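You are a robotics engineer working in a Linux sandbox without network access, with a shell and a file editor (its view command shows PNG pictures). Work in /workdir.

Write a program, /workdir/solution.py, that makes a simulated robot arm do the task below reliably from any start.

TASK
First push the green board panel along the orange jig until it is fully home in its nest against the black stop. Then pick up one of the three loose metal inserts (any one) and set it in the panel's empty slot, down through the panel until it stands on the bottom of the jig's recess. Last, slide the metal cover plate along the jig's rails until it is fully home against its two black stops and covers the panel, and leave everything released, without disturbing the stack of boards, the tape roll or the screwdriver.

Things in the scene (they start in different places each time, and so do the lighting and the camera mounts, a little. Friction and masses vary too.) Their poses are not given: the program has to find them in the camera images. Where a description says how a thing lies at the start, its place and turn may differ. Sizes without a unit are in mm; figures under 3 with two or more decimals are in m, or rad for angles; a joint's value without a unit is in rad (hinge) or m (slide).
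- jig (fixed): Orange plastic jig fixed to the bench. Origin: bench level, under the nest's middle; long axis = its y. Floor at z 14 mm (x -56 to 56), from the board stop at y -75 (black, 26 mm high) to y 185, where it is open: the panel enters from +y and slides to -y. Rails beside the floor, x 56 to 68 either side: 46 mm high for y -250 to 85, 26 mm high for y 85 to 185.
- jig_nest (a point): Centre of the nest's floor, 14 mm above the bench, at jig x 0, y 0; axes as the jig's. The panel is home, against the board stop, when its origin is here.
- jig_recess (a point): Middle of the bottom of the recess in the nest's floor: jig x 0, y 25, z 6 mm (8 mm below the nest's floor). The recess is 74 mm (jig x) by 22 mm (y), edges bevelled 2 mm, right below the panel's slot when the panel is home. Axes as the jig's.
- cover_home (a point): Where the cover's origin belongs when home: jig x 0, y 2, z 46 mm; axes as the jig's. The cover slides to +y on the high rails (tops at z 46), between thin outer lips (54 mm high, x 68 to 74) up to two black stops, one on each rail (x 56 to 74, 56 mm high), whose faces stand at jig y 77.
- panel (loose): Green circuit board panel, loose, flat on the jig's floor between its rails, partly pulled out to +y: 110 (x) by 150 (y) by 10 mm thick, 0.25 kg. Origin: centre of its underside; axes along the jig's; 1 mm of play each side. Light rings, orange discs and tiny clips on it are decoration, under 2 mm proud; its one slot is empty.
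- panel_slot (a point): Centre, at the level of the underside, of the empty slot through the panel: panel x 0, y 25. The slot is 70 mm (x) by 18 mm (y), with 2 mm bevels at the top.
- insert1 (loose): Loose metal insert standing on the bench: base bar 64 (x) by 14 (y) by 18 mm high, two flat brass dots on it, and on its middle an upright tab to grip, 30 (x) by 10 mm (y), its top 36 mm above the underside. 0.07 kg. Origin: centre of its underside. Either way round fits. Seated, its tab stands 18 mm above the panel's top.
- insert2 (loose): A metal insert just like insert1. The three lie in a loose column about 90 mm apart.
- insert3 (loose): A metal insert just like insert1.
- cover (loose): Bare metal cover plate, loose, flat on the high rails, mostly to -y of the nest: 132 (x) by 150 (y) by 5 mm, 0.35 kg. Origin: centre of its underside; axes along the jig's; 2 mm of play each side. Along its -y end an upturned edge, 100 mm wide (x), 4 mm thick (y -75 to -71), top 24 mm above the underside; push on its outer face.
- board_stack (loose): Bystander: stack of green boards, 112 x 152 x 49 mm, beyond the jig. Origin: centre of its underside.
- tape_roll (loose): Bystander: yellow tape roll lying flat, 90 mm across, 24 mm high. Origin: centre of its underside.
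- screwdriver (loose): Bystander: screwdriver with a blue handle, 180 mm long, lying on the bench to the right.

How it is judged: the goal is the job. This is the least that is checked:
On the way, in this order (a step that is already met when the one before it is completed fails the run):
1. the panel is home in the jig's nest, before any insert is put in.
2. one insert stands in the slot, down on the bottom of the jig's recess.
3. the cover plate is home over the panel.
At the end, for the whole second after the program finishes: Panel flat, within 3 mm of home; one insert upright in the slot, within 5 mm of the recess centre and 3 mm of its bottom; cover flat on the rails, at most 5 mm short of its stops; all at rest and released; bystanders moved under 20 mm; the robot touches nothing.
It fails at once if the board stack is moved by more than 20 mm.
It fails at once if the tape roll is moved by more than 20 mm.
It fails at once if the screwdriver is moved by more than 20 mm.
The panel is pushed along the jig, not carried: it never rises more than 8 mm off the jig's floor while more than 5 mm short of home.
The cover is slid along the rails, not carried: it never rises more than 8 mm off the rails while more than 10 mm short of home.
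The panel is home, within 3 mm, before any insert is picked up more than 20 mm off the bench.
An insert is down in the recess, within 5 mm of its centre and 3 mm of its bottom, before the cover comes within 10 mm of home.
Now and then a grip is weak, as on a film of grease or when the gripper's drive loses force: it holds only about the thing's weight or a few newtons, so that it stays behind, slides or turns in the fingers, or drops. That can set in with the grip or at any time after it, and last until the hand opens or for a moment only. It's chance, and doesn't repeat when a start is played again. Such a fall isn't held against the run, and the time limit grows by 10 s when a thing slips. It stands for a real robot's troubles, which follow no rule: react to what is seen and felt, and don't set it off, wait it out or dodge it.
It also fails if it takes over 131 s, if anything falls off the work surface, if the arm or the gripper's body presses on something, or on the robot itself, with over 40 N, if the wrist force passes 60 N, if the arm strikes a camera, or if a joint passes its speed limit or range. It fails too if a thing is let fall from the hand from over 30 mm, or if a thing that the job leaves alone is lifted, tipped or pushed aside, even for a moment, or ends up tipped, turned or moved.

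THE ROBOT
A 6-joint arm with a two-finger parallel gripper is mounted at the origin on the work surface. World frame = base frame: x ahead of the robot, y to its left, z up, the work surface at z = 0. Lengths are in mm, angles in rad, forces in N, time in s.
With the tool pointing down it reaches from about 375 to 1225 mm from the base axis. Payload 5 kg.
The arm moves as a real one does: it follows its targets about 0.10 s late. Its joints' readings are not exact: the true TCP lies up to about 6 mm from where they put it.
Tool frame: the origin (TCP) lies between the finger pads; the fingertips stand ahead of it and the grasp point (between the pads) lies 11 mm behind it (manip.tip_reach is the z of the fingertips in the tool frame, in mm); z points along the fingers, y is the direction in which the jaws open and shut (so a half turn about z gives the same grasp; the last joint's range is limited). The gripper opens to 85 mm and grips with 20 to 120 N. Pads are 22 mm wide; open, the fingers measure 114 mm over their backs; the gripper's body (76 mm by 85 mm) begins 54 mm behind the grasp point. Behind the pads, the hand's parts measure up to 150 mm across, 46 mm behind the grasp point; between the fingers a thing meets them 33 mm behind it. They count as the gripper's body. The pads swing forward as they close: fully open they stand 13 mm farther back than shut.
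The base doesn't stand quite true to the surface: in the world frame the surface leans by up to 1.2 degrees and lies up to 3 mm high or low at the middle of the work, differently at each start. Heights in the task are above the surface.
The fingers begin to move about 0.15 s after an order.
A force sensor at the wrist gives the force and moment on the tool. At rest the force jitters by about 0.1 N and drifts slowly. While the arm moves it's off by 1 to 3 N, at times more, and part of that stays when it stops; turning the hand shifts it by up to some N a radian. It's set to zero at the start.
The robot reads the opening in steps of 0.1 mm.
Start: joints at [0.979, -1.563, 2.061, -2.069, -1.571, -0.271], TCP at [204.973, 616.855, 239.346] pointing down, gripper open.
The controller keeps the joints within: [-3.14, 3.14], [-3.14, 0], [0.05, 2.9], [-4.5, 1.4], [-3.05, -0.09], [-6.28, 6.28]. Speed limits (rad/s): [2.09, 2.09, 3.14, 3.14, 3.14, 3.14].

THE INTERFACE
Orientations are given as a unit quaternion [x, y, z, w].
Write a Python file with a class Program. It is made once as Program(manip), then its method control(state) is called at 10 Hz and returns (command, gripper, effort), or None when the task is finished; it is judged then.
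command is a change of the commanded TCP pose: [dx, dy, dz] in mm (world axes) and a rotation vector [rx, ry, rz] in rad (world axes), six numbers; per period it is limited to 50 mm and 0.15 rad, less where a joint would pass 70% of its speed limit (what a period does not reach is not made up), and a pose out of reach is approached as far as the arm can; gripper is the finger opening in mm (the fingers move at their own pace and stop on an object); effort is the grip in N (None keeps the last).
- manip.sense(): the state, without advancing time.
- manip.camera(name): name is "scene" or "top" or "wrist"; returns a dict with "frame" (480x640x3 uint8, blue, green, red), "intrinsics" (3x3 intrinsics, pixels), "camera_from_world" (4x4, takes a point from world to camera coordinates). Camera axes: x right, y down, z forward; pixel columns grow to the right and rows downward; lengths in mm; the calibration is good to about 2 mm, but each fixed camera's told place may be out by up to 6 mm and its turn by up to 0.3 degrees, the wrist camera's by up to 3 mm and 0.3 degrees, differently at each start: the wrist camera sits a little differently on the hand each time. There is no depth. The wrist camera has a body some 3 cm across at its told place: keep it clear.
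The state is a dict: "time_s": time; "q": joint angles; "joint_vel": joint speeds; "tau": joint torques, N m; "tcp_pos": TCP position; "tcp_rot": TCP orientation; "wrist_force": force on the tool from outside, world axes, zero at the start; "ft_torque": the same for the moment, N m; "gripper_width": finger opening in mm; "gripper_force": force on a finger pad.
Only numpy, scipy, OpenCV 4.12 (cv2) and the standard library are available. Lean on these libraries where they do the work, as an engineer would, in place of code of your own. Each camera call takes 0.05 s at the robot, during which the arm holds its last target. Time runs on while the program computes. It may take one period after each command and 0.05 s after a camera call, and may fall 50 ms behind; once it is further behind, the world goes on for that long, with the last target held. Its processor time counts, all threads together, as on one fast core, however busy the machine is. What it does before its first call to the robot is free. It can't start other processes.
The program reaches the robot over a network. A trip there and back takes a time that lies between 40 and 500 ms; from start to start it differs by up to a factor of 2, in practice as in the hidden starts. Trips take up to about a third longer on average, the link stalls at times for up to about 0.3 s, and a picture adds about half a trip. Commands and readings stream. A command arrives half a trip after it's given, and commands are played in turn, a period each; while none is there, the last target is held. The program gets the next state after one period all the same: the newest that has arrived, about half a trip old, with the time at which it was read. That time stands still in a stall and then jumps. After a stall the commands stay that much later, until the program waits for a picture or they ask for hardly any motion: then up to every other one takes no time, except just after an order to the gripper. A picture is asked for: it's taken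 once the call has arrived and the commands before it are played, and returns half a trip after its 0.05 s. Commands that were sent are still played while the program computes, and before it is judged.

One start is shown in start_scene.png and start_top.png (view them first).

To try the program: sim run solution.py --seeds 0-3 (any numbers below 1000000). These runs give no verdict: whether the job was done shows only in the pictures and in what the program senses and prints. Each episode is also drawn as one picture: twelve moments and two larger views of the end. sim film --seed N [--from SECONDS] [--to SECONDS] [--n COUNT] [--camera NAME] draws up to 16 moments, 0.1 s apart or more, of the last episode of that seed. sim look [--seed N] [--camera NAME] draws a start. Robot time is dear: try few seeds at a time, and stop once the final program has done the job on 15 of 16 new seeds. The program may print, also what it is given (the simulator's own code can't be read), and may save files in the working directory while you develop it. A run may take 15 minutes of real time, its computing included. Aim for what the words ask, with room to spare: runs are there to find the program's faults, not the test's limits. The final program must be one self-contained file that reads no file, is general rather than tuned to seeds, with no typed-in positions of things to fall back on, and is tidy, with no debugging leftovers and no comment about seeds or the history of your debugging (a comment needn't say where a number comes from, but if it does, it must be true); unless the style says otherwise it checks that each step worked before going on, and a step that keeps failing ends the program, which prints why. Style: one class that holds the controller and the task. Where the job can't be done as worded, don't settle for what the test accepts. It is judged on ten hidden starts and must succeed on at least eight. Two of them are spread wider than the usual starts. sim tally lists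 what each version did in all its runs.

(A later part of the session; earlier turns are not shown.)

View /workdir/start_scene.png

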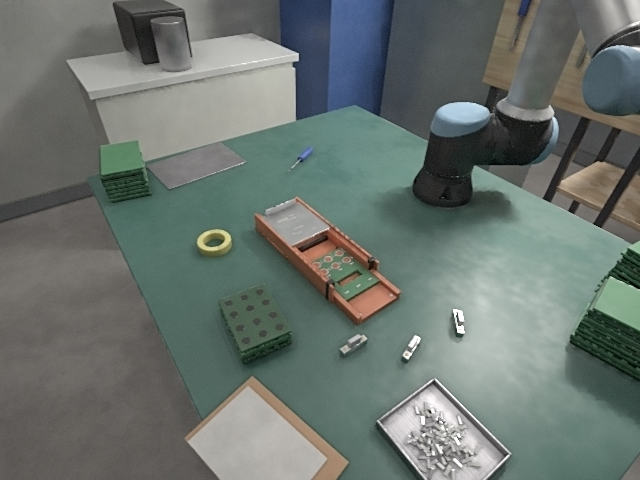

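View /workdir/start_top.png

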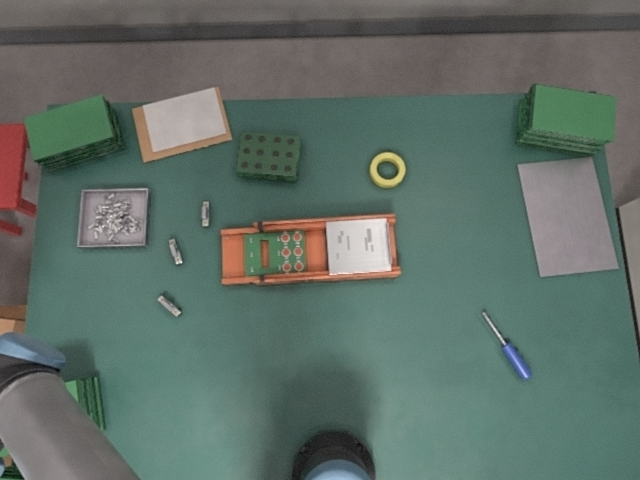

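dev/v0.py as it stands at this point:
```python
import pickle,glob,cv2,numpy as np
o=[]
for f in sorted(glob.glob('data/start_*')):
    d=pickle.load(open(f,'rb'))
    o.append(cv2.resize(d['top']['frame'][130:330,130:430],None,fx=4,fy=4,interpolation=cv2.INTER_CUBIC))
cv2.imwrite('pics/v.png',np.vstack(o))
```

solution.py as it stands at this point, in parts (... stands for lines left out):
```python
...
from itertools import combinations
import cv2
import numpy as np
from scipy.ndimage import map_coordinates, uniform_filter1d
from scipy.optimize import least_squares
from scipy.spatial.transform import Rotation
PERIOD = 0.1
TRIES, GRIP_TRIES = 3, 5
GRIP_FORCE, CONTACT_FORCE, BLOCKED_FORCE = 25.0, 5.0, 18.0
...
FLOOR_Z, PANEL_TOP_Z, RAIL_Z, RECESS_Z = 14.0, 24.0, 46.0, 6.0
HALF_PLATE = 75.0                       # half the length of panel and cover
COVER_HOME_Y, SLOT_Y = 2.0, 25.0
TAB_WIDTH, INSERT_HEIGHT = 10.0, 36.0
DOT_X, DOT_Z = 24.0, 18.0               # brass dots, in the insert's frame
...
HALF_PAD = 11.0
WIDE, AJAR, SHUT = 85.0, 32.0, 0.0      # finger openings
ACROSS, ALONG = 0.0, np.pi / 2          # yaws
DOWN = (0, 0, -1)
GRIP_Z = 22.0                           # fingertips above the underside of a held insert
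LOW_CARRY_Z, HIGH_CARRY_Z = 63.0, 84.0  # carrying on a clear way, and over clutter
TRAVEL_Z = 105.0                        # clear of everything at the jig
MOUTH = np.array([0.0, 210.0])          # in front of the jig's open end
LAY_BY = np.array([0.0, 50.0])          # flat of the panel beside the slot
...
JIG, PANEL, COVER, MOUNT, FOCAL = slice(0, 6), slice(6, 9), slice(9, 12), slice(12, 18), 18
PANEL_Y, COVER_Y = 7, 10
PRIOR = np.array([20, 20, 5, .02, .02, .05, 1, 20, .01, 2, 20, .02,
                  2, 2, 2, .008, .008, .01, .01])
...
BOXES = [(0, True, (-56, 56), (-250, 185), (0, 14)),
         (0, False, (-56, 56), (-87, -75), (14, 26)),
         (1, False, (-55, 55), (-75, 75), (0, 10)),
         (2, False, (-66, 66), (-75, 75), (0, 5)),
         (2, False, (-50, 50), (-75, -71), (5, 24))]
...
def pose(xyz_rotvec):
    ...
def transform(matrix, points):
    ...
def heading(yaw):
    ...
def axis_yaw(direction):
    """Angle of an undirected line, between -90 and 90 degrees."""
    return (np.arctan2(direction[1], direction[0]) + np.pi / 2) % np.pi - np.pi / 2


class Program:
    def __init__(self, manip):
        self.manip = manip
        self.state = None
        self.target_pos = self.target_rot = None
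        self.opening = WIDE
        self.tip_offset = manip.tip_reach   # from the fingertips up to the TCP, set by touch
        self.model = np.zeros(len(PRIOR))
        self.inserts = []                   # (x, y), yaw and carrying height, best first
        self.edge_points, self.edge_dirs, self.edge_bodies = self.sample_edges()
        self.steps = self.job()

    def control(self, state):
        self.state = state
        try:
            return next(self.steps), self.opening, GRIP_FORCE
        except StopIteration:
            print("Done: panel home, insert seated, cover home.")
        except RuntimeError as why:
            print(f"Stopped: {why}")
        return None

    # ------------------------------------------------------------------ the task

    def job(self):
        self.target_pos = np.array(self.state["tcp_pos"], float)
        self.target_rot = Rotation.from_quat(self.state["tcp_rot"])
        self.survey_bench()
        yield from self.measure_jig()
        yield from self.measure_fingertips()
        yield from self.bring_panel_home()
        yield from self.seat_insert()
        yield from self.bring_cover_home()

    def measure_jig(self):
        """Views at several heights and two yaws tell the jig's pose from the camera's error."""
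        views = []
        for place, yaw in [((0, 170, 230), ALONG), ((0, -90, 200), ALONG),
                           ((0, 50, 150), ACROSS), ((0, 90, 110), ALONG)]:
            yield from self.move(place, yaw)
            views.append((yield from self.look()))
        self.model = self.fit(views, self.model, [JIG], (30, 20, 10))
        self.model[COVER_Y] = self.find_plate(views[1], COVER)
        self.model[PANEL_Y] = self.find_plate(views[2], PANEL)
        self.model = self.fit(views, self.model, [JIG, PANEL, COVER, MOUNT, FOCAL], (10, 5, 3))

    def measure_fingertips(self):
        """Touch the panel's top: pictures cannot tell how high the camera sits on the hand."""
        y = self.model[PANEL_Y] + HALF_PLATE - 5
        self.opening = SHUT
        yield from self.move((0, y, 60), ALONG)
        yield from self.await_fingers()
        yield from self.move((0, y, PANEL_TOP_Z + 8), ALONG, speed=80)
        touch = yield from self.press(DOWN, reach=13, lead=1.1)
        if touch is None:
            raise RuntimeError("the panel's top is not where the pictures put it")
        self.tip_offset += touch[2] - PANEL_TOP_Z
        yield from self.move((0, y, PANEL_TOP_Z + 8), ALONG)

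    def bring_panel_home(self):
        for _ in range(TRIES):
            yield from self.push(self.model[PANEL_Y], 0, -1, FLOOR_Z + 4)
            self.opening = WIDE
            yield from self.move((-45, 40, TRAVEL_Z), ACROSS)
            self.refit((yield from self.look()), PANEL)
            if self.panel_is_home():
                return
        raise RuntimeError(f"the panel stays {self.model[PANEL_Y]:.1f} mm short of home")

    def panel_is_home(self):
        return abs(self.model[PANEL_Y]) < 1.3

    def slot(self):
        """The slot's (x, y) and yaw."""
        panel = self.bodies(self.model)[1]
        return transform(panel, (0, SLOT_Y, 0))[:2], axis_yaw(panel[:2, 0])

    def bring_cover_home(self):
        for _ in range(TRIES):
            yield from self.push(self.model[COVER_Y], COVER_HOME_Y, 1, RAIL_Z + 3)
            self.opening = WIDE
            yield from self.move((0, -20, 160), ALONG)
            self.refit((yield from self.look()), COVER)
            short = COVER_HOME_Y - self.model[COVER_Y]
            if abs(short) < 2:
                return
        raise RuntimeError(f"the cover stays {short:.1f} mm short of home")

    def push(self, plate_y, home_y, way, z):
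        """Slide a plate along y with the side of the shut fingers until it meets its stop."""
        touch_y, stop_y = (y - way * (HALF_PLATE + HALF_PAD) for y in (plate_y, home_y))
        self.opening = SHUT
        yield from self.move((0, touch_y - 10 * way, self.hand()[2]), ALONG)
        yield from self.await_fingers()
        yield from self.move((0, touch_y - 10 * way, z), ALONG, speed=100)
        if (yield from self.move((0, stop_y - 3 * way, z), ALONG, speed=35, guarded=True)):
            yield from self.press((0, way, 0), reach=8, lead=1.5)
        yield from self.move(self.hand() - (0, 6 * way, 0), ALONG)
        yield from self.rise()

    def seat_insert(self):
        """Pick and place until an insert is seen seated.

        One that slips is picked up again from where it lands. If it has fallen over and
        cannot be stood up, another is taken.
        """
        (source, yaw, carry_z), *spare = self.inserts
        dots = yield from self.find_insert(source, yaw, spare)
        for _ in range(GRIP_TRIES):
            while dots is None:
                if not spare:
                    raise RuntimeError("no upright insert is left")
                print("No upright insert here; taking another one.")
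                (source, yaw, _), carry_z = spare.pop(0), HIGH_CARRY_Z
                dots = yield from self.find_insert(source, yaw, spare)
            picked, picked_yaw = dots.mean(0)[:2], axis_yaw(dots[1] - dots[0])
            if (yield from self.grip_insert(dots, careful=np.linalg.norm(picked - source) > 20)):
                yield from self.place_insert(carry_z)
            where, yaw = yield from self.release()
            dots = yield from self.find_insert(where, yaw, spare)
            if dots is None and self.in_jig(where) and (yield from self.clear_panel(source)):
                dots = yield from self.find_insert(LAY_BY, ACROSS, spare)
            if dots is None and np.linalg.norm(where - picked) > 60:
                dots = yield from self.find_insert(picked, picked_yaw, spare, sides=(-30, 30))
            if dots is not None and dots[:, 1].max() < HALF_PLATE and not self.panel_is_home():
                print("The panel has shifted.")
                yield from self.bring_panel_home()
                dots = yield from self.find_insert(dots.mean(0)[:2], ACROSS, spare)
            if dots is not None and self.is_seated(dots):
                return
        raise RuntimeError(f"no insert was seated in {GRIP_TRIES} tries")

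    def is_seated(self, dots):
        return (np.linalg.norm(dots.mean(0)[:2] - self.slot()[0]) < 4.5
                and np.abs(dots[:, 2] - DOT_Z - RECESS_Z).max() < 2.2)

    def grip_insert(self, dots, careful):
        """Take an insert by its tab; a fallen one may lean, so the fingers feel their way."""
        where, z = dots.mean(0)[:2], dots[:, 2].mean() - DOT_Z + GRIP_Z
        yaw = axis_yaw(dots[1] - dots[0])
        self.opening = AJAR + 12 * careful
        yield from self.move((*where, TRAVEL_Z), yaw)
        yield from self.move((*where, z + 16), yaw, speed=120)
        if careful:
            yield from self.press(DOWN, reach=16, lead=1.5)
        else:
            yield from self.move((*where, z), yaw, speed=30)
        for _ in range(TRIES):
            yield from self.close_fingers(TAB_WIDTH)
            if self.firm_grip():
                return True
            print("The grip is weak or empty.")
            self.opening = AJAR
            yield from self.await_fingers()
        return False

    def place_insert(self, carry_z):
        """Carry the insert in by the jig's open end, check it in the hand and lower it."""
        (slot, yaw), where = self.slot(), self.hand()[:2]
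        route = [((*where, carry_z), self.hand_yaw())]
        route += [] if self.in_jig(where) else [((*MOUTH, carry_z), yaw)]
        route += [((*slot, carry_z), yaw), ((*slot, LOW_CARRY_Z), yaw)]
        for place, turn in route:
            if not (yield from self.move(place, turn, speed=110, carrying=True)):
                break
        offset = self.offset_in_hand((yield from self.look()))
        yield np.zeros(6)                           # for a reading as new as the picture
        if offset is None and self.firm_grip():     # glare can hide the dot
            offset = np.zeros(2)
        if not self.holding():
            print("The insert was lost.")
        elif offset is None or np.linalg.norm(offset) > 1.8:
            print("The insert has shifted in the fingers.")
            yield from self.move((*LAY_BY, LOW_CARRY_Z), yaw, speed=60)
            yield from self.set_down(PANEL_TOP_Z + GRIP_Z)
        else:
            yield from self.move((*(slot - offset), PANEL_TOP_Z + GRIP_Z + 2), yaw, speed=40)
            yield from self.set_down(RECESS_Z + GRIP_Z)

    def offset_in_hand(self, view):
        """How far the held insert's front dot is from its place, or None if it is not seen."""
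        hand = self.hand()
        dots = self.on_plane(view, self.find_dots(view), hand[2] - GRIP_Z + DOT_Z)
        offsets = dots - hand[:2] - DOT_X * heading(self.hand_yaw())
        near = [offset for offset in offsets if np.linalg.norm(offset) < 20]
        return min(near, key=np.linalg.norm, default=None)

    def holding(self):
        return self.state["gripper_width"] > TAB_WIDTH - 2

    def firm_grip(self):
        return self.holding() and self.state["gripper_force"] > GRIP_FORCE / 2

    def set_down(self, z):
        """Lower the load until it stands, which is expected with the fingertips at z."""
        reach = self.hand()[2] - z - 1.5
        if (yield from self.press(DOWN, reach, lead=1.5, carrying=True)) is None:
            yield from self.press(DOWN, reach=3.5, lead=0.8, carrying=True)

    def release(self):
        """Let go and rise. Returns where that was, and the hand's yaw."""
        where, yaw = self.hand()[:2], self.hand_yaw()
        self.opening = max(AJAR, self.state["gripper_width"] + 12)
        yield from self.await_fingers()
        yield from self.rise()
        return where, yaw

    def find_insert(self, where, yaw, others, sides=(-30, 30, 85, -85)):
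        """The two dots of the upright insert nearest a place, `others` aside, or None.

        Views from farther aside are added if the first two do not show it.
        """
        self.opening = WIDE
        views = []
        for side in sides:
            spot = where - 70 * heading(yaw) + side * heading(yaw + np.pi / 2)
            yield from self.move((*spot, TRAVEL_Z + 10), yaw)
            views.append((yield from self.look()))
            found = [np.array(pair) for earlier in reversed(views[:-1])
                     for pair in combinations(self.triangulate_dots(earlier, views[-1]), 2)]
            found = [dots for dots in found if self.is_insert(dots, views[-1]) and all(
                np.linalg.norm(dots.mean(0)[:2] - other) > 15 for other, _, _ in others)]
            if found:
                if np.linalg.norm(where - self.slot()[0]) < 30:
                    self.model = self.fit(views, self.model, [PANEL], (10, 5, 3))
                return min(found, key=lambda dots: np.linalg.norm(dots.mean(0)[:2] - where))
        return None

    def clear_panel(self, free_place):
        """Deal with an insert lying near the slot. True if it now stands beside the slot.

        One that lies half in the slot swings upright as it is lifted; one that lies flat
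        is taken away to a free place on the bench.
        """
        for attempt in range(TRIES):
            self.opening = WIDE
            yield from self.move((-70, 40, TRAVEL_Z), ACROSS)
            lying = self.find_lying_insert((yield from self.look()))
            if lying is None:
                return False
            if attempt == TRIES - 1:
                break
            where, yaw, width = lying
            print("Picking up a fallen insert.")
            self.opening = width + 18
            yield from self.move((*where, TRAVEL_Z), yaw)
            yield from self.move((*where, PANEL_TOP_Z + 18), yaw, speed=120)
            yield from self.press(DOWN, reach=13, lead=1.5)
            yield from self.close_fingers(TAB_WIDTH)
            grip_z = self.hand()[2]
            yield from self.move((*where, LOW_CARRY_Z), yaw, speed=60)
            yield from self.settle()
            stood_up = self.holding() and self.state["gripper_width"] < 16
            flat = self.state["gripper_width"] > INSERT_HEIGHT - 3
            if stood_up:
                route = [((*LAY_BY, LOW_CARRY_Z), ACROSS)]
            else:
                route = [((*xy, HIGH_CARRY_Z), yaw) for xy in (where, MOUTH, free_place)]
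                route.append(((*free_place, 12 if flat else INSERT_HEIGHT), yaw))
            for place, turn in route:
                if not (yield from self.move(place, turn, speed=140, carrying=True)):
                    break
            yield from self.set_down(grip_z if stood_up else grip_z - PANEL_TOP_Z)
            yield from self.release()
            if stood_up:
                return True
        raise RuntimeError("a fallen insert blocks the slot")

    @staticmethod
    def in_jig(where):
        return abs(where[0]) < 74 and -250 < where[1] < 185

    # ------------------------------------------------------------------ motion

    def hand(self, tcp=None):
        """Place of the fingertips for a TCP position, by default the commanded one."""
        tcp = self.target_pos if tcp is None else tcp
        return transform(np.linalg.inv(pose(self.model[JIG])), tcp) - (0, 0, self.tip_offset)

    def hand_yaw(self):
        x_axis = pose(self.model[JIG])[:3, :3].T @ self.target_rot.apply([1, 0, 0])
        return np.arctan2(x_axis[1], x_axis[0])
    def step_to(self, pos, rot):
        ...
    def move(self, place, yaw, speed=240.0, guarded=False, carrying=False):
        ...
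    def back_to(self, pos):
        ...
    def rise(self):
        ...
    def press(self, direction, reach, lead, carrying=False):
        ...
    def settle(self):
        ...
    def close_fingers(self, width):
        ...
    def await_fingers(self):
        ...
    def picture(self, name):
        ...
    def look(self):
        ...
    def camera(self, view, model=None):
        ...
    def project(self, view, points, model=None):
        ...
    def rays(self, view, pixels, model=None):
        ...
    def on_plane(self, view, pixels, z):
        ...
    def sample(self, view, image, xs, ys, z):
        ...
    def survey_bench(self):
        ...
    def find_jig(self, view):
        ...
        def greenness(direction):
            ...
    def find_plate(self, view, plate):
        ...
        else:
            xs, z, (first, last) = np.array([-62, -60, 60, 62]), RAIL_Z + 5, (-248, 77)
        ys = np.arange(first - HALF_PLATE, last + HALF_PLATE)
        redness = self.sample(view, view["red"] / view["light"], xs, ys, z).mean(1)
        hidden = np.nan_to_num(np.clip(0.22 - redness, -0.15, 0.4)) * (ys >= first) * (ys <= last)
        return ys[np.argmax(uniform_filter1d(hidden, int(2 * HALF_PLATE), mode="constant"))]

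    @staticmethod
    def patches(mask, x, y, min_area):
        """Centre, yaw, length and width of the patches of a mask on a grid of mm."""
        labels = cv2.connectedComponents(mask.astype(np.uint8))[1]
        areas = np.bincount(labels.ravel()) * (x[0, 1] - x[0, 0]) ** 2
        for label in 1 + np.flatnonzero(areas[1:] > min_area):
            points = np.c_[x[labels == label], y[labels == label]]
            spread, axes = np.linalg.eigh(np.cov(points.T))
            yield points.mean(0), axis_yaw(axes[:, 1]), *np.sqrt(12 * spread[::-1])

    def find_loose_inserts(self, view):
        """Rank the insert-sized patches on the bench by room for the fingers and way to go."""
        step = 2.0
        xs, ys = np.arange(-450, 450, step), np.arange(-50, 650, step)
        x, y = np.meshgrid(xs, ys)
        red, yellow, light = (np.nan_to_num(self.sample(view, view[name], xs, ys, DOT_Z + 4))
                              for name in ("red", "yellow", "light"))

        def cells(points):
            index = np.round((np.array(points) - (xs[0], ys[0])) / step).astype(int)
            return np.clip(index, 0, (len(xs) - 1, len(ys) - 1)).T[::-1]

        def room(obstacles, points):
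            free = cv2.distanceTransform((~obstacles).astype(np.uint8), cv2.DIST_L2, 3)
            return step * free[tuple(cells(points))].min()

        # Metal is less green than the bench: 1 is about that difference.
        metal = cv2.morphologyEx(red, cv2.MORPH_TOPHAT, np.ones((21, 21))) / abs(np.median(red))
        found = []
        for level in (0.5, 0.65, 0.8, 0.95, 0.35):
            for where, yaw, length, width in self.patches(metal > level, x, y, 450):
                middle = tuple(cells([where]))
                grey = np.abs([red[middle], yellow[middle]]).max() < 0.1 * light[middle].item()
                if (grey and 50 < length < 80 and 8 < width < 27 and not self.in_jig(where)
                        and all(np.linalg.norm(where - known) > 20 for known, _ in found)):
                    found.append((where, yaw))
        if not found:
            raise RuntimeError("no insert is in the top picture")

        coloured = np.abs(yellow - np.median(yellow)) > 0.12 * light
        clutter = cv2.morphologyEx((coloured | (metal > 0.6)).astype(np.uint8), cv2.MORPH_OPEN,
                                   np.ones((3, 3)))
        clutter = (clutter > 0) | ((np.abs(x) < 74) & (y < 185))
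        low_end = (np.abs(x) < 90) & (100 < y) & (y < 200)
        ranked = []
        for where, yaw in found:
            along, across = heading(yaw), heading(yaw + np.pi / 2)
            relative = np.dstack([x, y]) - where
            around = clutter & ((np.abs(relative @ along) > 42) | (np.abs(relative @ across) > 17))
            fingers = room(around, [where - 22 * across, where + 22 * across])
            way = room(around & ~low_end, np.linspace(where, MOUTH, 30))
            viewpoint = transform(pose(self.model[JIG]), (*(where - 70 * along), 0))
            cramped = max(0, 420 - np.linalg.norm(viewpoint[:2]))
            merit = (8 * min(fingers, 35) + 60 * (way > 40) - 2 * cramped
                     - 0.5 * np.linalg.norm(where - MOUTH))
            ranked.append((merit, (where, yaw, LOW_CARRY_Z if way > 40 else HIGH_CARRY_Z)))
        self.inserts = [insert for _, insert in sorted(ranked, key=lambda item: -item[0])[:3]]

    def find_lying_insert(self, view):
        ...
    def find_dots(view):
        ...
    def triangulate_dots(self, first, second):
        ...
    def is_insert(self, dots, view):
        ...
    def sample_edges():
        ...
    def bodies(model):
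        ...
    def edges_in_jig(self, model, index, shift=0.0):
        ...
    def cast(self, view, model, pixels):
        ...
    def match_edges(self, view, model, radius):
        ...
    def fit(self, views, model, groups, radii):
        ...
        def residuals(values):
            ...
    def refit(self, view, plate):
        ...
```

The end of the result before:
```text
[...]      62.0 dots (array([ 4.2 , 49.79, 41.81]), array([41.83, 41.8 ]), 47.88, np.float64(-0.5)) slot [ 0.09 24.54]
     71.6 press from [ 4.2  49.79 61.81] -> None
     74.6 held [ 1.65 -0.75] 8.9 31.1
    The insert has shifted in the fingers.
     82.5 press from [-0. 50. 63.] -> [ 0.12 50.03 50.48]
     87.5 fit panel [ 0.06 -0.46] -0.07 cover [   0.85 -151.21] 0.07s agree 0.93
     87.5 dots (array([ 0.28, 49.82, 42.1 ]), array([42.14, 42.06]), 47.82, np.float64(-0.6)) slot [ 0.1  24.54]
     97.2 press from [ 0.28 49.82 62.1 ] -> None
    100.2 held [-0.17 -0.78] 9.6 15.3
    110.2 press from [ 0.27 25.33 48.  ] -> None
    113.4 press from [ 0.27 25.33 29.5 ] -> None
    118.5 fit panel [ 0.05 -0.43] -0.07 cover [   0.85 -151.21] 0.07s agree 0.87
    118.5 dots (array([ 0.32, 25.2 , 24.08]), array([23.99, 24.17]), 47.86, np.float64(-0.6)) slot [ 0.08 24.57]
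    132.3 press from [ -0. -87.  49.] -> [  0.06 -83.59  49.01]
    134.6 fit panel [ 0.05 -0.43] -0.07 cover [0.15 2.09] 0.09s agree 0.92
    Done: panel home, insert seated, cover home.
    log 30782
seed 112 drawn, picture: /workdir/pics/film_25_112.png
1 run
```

```bash
cd /workdir; python3 - <<'E'
s=open('solution.py').read()
def rep(a,b):
    global s
    assert s.count(a)==1,(s.count(a),a); s=s.replace(a,b)
rep('''            if (yield from self.grip_insert(dots, careful=np.linalg.norm(picked - source) > 20)):
''','''            careful = np.linalg.norm(picked - source) > 20 and not self.stands_flat_in_jig(dots)
            if (yield from self.grip_insert(dots, careful)):
''')
rep('''    def grip_insert(self''','''    @staticmethod
    def stands_flat_in_jig(dots):
        """Whether an insert stands on the panel or the floor, away from edges and rails."""
        x, y, z = dots.T
        return any(np.all((np.abs(x) < 38) & (first < y) & (y < last)
                          & (np.abs(z - DOT_Z - level) < 1.2))
                   for first, last, level in ((44, 67, PANEL_TOP_Z), (90, 177, FLOOR_Z)))

    def grip_insert(self''')
rep('''        ranked = []
        for where, yaw in found:''','''        ranked = []
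        for where, yaw in sorted(found, key=lambda item: np.linalg.norm(item[0] - MOUTH))[:3]:''')
rep("key=lambda item: -item[0])[:3]]","key=lambda item: -item[0])]")
open('solution.py','w').write(s)
E
awk 'length>100' solution.py; sed -n '/def clear_panel/,/def picture/p' solution.py; sim run solution.py --seeds 200-203
```

```text
    def clear_panel(self, free_place):
        """Deal with an insert lying near the slot. True if it now stands beside the slot.

        One that lies half in the slot swings upright as it is lifted; one that lies flat
        is taken away to a free place on the bench.
        """
        for attempt in range(TRIES):
            self.opening = WIDE
            yield from self.move((-70, 40, TRAVEL_Z), ACROSS)
            lying = self.find_lying_insert((yield from self.look()))
            if lying is None:
                return False
            if attempt == TRIES - 1:
                break
            where, yaw, width = lying
            print("Picking up a fallen insert.")
            self.opening = width + 18
            yield from self.move((*where, TRAVEL_Z), yaw)
            yield from self.move((*where, PANEL_TOP_Z + 18), yaw, speed=120)
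            yield from self.press(DOWN, reach=13, lead=1.5)
            yield from self.close_fingers(TAB_WIDTH)
            grip_z = self.hand()[2]
            yield from self.move((*where, LOW_CARRY_Z), yaw, speed=60)
            yield from self.settle()
            stood_up = self.holding() and self.state["gripper_width"] < 16
            flat = self.state["gripper_width"] > INSERT_HEIGHT - 3
            if stood_up:
                route = [((*LAY_BY, LOW_CARRY_Z), ACROSS)]
            else:
                route = [((*xy, HIGH_CARRY_Z), yaw) for xy in (where, MOUTH, free_place)]
                route.append(((*free_place, 12 if flat else INSERT_HEIGHT), yaw))
            for place, turn in route:
                if not (yield from self.move(place, turn, speed=140, carrying=True)):
                    break
            yield from self.set_down(grip_z if stood_up else grip_z - PANEL_TOP_Z)
            yield from self.release()
            if stood_up:
                return True
        raise RuntimeError("a fallen insert blocks the slot")

    @staticmethod
    def in_jig(where):
        return abs(where[0]) < 74 and -250 < where[1] < 185

    # ------------------------------------------------------------------ motion

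    def hand(self, tcp=None):
        """Place of the fingertips for a TCP position, by default the commanded one."""
        tcp = self.target_pos if tcp is None else tcp
        return transform(np.linalg.inv(pose(self.model[JIG])), tcp) - (0, 0, self.tip_offset)

    def hand_yaw(self):
        x_axis = pose(self.model[JIG])[:3, :3].T @ self.target_rot.apply([1, 0, 0])
        return np.arctan2(x_axis[1], x_axis[0])

    def step_to(self, pos, rot):
        command = np.r_[pos - self.target_pos, (rot * self.target_rot.inv()).as_rotvec()]
        self.target_pos, self.target_rot = pos, rot
        return command

    def move(self, place, yaw, speed=240.0, guarded=False, carrying=False):
        """Straight smooth move. False if it is blocked (guarded) or loses its load (carrying)."""
        jig = pose(self.model[JIG])
        pos = transform(jig, np.add(place, (0, 0, self.tip_offset)))
        rot = Rotation.from_matrix(jig[:3, :3]) * Rotation.from_euler("xz", [np.pi, yaw])
        if guarded:
            yield from self.settle()
        start_pos, start_rot, rest = self.target_pos, self.target_rot, self.state["wrist_force"]
        turn = (rot * start_rot.inv()).as_rotvec()
        distance, angle = np.linalg.norm(pos - start_pos), np.linalg.norm(turn)
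        duration = max(1.5 * distance / speed, np.sqrt(distance / 150),
                       1.5 * angle / 1.2, np.sqrt(angle / 1.2))
        count = int(np.ceil(duration / PERIOD))
        for t in np.linspace(0, 1, count + 1)[1:]:
            blocked = guarded and np.linalg.norm(self.state["wrist_force"] - rest) > BLOCKED_FORCE
            if blocked or (carrying and not self.holding()):
                yield from self.back_to(np.array(self.state["tcp_pos"]))
                return False
            share = t * t * (3 - 2 * t)
            yield self.step_to(start_pos + share * (pos - start_pos),
                               Rotation.from_rotvec(share * turn) * start_rot)
        return True

    def back_to(self, pos):
        """Take back the commands that ran ahead of a reading."""
        count = 1 + int(np.linalg.norm(pos - self.target_pos) / 12)
        for point in np.linspace(self.target_pos, pos, count + 1)[1:]:
            yield self.step_to(point, self.target_rot)

    def rise(self):
        yield from self.move((*self.hand()[:2], TRAVEL_Z), self.hand_yaw(), speed=160)

    def press(self, direction, reach, lead, carrying=False):
        """Creep until something resists. Returns the hand's place there, or None.

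        The command runs at most `lead` ahead of the last reading, which bounds the force
        however late the readings come.
        """
        direction = pose(self.model[JIG])[:3, :3] @ direction
        yield from self.settle()
        start, rest = self.target_pos, self.state["wrist_force"]
        for _ in range(int(15 * reach / lead) + 20):
            at = np.array(self.state["tcp_pos"])
            if (rest - self.state["wrist_force"]) @ direction > CONTACT_FORCE:
                yield from self.back_to(at)
                return self.hand(at)
            if (at - start) @ direction > reach - 0.2 or (carrying and not self.holding()):
                break
            room = min(lead - (self.target_pos - at) @ direction,
                       reach - (self.target_pos - start) @ direction)
            yield self.step_to(self.target_pos + np.clip(room, 0, lead / 4) * direction,
                               self.target_rot)
        return None

    def settle(self):
        """Wait until the arm is reported at rest on its target."""
        for _ in range(25):
            yield np.zeros(6)
            turn = (Rotation.from_quat(self.state["tcp_rot"]) * self.target_rot.inv()).magnitude()
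            if np.linalg.norm(self.state["tcp_pos"] - self.target_pos) < 0.4 and turn < 0.003:
                return
        raise RuntimeError("the arm does not reach its target")

    def close_fingers(self, width):
        """Close gently on a thing of about this width."""
        for opening in np.arange(self.opening, width, -6)[1:]:
            self.opening = opening
            yield np.zeros(6)
        self.opening = SHUT
        yield from self.await_fingers()

    def await_fingers(self):
        """Wait until the fingers are at their opening or rest on something."""
        pressing = 0
        for _ in range(20):
            pressing += self.opening == SHUT and self.state["gripper_force"] > 1
            if abs(self.state["gripper_width"] - self.opening) < 1.5 or pressing > 3:
                return
            yield np.zeros(6)

    # ------------------------------------------------------------------ pictures

    def picture(self, name):
seed 200: ran (77.14 s, 0.59 s of it while the program computed)
  peaks (forces smoothed over 0.04 s; joint_speed as a share of its limit): {'wrist_N': 20.66, 'joint_speed': 0.51}
  printed:
    Done: panel home, insert seated, cover home.
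seed 201: ran (84.94 s, 0.64 s of it while the program computed)
  peaks (forces smoothed over 0.04 s; joint_speed as a share of its limit): {'wrist_N': 23.28, 'joint_speed': 0.47}
  printed:
    The grip is weak or empty.
    Done: panel home, insert seated, cover home.
seed 202: ran (79.89 s, 0.64 s of it while the program computed)
  peaks (forces smoothed over 0.04 s; joint_speed as a share of its limit): {'wrist_N': 28.36, 'joint_speed': 0.43}
  printed:
    Done: panel home, insert seated, cover home.
seed 203: ran (71.98 s, 0.51 s of it while the program computed)
  peaks (forces smoothed over 0.04 s; joint_speed as a share of its limit): {'wrist_N': 28.96, 'joint_speed': 0.51}
  printed:
    Done: panel home, insert seated, cover home.
seed 200 drawn, picture: /workdir/pics/film_29_200.png
seed 201 drawn, picture: /workdir/pics/film_29_201.png
seed 202 drawn, picture: /workdir/pics/film_29_202.png
seed 203 drawn, picture: /workdir/pics/film_29_203.png
4 run
```

```bash
cd /workdir; python3 - <<'E'
s=open('solution.py').read()
i=s.index("    def settle(self):"); j=s.index("    def close_fingers")
s=s[:i]+'''    def settle(self):
        """Wait until the arm is reported on its target, or near it if a contact holds it off."""
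        for waited in range(30):
            yield np.zeros(6)
            turn = (Rotation.from_quat(self.state["tcp_rot"]) * self.target_rot.inv()).magnitude()
            error = max(np.linalg.norm(self.state["tcp_pos"] - self.target_pos), 130 * turn)
            if error < (0.4 if waited < 15 else 3):
                return
        raise RuntimeError("the arm does not reach its target")

'''+s[j:]
open('solution.py','w').write(s)
E
sim run solution.py --seeds 300-303; sim run solution.py --seeds 304-307
```

```text
seed 300: ran (83.01 s, 0.65 s of it while the program computed)
  peaks (forces smoothed over 0.04 s; joint_speed as a share of its limit): {'wrist_N': 28.08, 'joint_speed': 0.46}
  printed:
    Done: panel home, insert seated, cover home.
seed 301: ran (81.78 s, 0.51 s of it while the program computed)
  peaks (forces smoothed over 0.04 s; joint_speed as a share of its limit): {'wrist_N': 26.9, 'joint_speed': 0.42}
  printed:
    Done: panel home, insert seated, cover home.
seed 302: ran (78.11 s, 0.58 s of it while the program computed)
  peaks (forces smoothed over 0.04 s; joint_speed as a share of its limit): {'wrist_N': 18.96, 'joint_speed': 0.47}
  printed:
    Done: panel home, insert seated, cover home.
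seed 303: ran (77.38 s, 0.6 s of it while the program computed)
  peaks (forces smoothed over 0.04 s; joint_speed as a share of its limit): {'wrist_N': 20.52, 'joint_speed': 0.48}
  printed:
    Done: panel home, insert seated, cover home.
seed 300 drawn, picture: /workdir/pics/film_33_300.png
seed 301 drawn, picture: /workdir/pics/film_33_301.png
seed 302 drawn, picture: /workdir/pics/film_33_302.png
seed 303 drawn, picture: /workdir/pics/film_33_303.png
4 run
seed 304: ran (72.7 s, 0.59 s of it while the program computed)
  peaks (forces smoothed over 0.04 s; joint_speed as a share of its limit): {'wrist_N': 24.8, 'joint_speed': 0.48}
  printed:
    Done: panel home, insert seated, cover home.
seed 305: ran (80.91 s, 0.6 s of it while the program computed)
  peaks (forces smoothed over 0.04 s; joint_speed as a share of its limit): {'wrist_N': 22.88, 'joint_speed': 0.46}
  printed:
    Done: panel home, insert seated, cover home.
seed 306: ran (81.66 s, 0.95 s of it while the program computed)
  peaks (forces smoothed over 0.04 s; joint_speed as a share of its limit): {'wrist_N': 28.47, 'joint_speed': 0.45}
  printed:
    Done: panel home, insert seated, cover home.
seed 307: ran (73.9 s, 0.54 s of it while the program computed)
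  peaks (forces smoothed over 0.04 s; joint_speed as a share of its limit): {'wrist_N': 20.78, 'joint_speed': 0.45}
  printed:
    Done: panel home, insert seated, cover home.
seed 304 drawn, picture: /workdir/pics/film_37_304.png
seed 305 drawn, picture: /workdir/pics/film_37_305.png
seed 306 drawn, picture: /workdir/pics/film_37_306.png
seed 307 drawn, picture: /workdir/pics/film_37_307.png
4 run
```

```bash
cd /workdir; sim run solution.py --seeds 308-311; sim run solution.py --seeds 312-315
```

View /workdir/pics/film_37_306.png

```text
seed 308: ran (75.32 s, 0.64 s of it while the program computed)
  peaks (forces smoothed over 0.04 s; joint_speed as a share of its limit): {'wrist_N': 24.5, 'joint_speed': 0.53}
  printed:
    The grip is weak or empty.
    Done: panel home, insert seated, cover home.
seed 309: ran (75.13 s, 0.53 s of it while the program computed)
  peaks (forces smoothed over 0.04 s; joint_speed as a share of its limit): {'wrist_N': 28.97, 'joint_speed': 0.45}
  printed:
    Done: panel home, insert seated, cover home.
seed 310: ran (82.67 s, 0.46 s of it while the program computed)
  peaks (forces smoothed over 0.04 s; joint_speed as a share of its limit): {'wrist_N': 17.39, 'joint_speed': 0.45}
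  printed:
    Done: panel home, insert seated, cover home.
seed 311: ran (77.67 s, 0.72 s of it while the program computed)
  peaks (forces smoothed over 0.04 s; joint_speed as a share of its limit): {'wrist_N': 23.63, 'joint_speed': 0.49}
  printed:
    Done: panel home, insert seated, cover home.
seed 308 drawn, picture: /workdir/pics/film_41_308.png
seed 309 drawn, picture: /workdir/pics/film_41_309.png
seed 310 drawn, picture: /workdir/pics/film_41_310.png
seed 311 drawn, picture: /workdir/pics/film_41_311.png
4 run
seed 312: ran (80.61 s, 0.58 s of it while the program computed)
  peaks (forces smoothed over 0.04 s; joint_speed as a share of its limit): {'wrist_N': 27.2, 'joint_speed': 0.53}
  printed:
    Done: panel home, insert seated, cover home.
seed 313: ran (77.32 s, 1.02 s of it while the program computed)
  peaks (forces smoothed over 0.04 s; joint_speed as a share of its limit): {'wrist_N': 24.78, 'joint_speed': 0.46}
  printed:
    Done: panel home, insert seated, cover home.
seed 314: ran (81.57 s, 0.57 s of it while the program computed)
  peaks (forces smoothed over 0.04 s; joint_speed as a share of its limit): {'wrist_N': 27.36, 'joint_speed': 0.46}
  printed:
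    Done: panel home, insert seated, cover home.
seed 315: ran (84.67 s, 0.79 s of it while the program computed)
  peaks (forces smoothed over 0.04 s; joint_speed as a share of its limit): {'wrist_N': 21.46, 'joint_speed': 0.45}
  printed:
    Done: panel home, insert seated, cover home.
seed 312 drawn, picture: /workdir/pics/film_45_312.png
seed 313 drawn, picture: /workdir/pics/film_45_313.png
seed 314 drawn, picture: /workdir/pics/film_45_314.png
seed 315 drawn, picture: /workdir/pics/film_45_315.png
4 run
```

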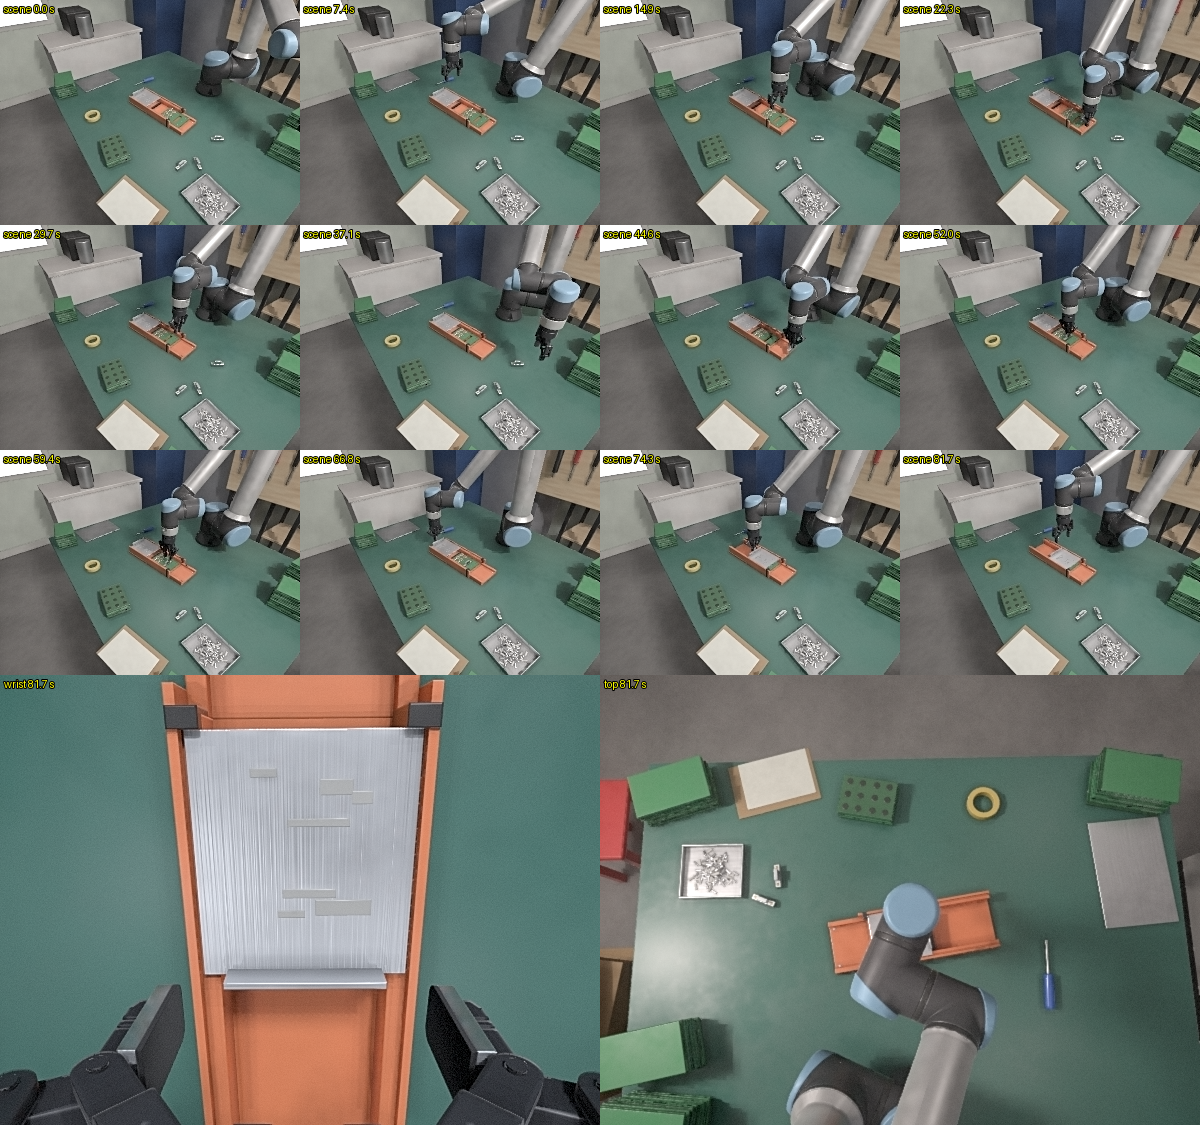

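```bash
cd /workdir; cat > dev/check.py <<'E'
import subprocess,glob,cv2,numpy as np
T=dict(zip(range(300,316),[83.0,81.8,78.1,77.4,72.7,80.9,81.7,73.9,75.3,75.1,82.7,77.7,80.6,77.3,81.6,84.7]))
o=[]
for s,t in T.items():
    f=cv2.imread(glob.glob('pics/film_*_%d.png'%s)[0])
    p=subprocess.run(['sim','film','--seed',str(s),'--from',str(t-18.5),'--to',str(t-18.3),'--n','2','--camera','wrist'],capture_output=True,text=True).stdout.split()[-1]
    w=cv2.imread(p); w=w[:,:w.shape[1]//2] if w.shape[1]>1.5*w.shape[0] else w[:w.shape[0]//2]
    a,b=f[:225,:300],f[450:675,900:]
    o.append(np.hstack([cv2.resize(w,(300,225)),cv2.resize(f[675:,:600],(300,225)),cv2.convertScaleAbs(cv2.absdiff(a,b),alpha=3)])); cv2.putText(o[-1],str(s),(5,220),0,.6,(0,255,255),2)
cv2.imwrite('pics/v.png',np.vstack([np.hstack(o[i:i+2]) for i in range(0,16,2)]))
E
python3 dev/check.py; sim tally
```

View /workdir/pics/v.png

```text
versions 1-3: 8 runs
version 4, dev/wrap.py: 6 runs, on seeds 2-7; peak wrist force 20 N, highest fall 0 mm, largest shift of a thing to be left alone 0 mm
version 5, dev/inj_a.py: 1 runs, on seeds 6; peak wrist force 21 N, highest fall 27 mm, largest shift of a thing to be left alone 0 mm
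version 6, dev/inj_b.py: 1 runs, on seeds 145; peak wrist force 60 N, highest fall 8 mm, largest shift of a thing to be left alone 0 mm
version 7, dev/inj_b.py: 2 runs, on seeds 145; peak wrist force 55 N, highest fall 9 mm, largest shift of a thing to be left alone 0 mm
version 8, dev/inj_c.py: 1 runs, on seeds 102; peak wrist force 26 N, highest fall 13 mm, largest shift of a thing to be left alone 0 mm
version 9, dev/inj_d.py: 1 runs, on seeds 124; peak wrist force 18 N, highest fall 0 mm, largest shift of a thing to be left alone 0 mm
version 10, dev/reach.py: 1 runs, on seeds 1; peak wrist force 1 N, highest fall 0 mm, largest shift of a thing to be left alone 0 mm
version 11, dev/inj_flat.py: 2 runs, on seeds 139; peak wrist force 18 N, highest fall 1 mm, largest shift of a thing to be left alone 0 mm
version 12, dev/inj_shift.py: 1 runs, on seeds 128; peak wrist force 30 N, highest fall 0 mm, largest shift of a thing to be left alone 0 mm
version 13, dev/inj_shift.py: 1 runs, on seeds 112; peak wrist force 22 N, highest fall 0 mm, largest shift of a thing to be left alone 0 mm
version 14, solution.py: 4 runs, on seeds 200-203; peak wrist force 29 N, highest fall 0 mm, largest shift of a thing to be left alone 0 mm
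version 15, solution.py as it stands: 16 runs, on seeds 300-315; peak wrist force 29 N, highest fall 0 mm, largest shift of a thing to be left alone 0 mm
```

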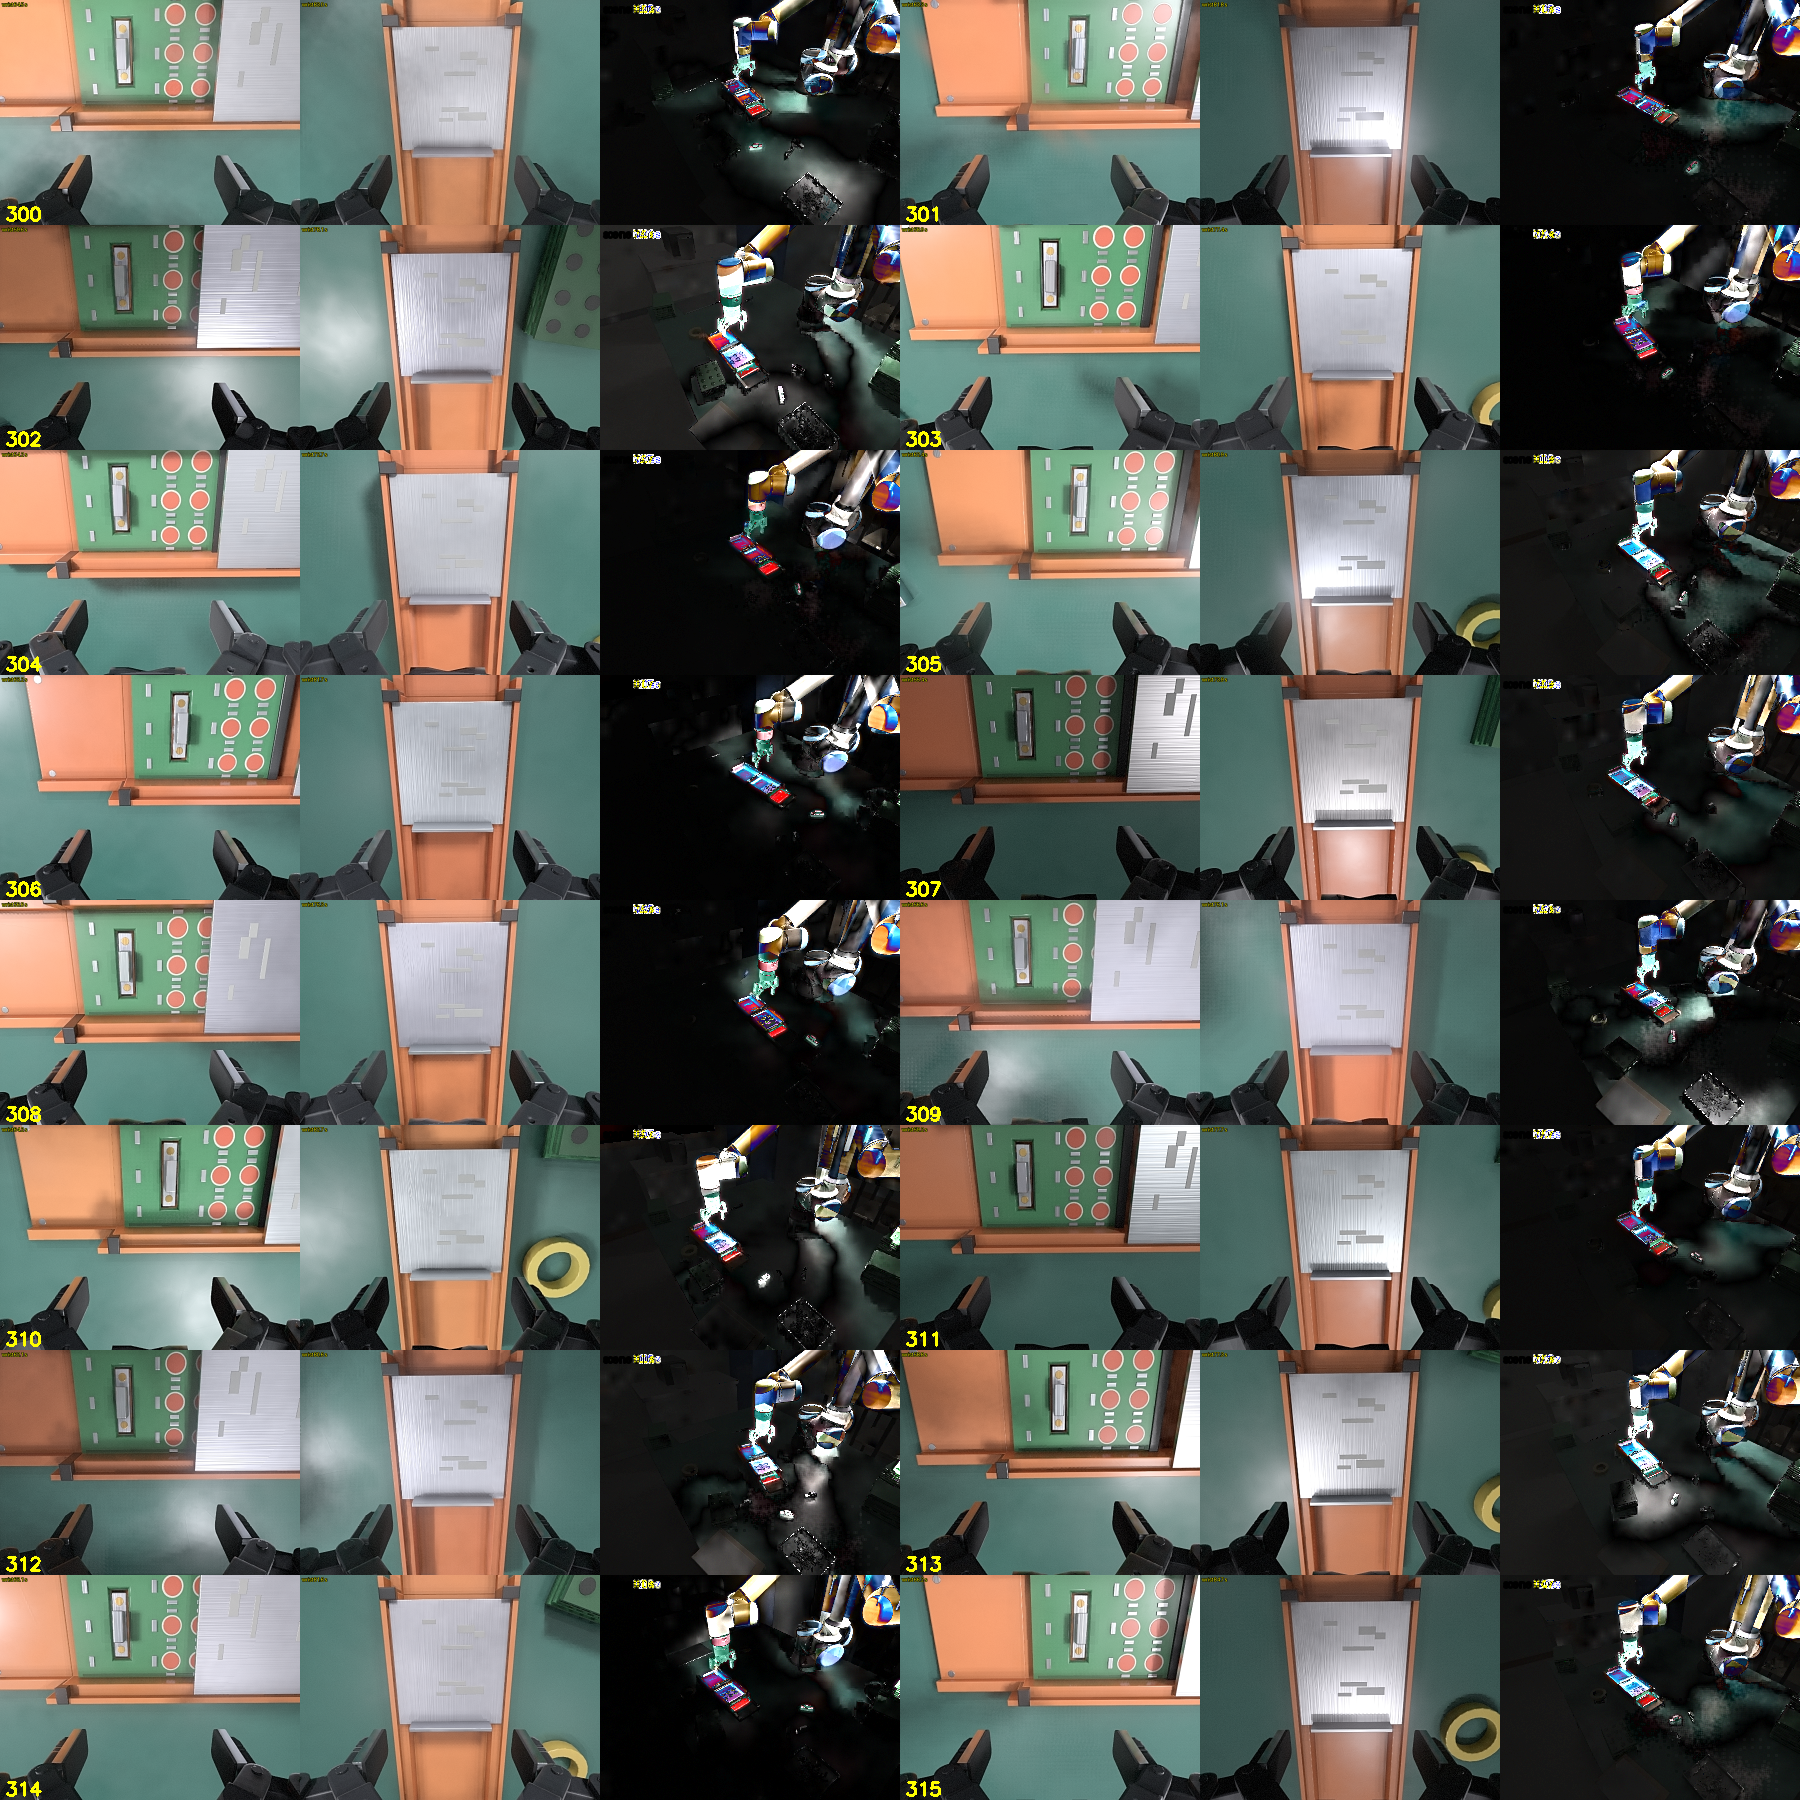

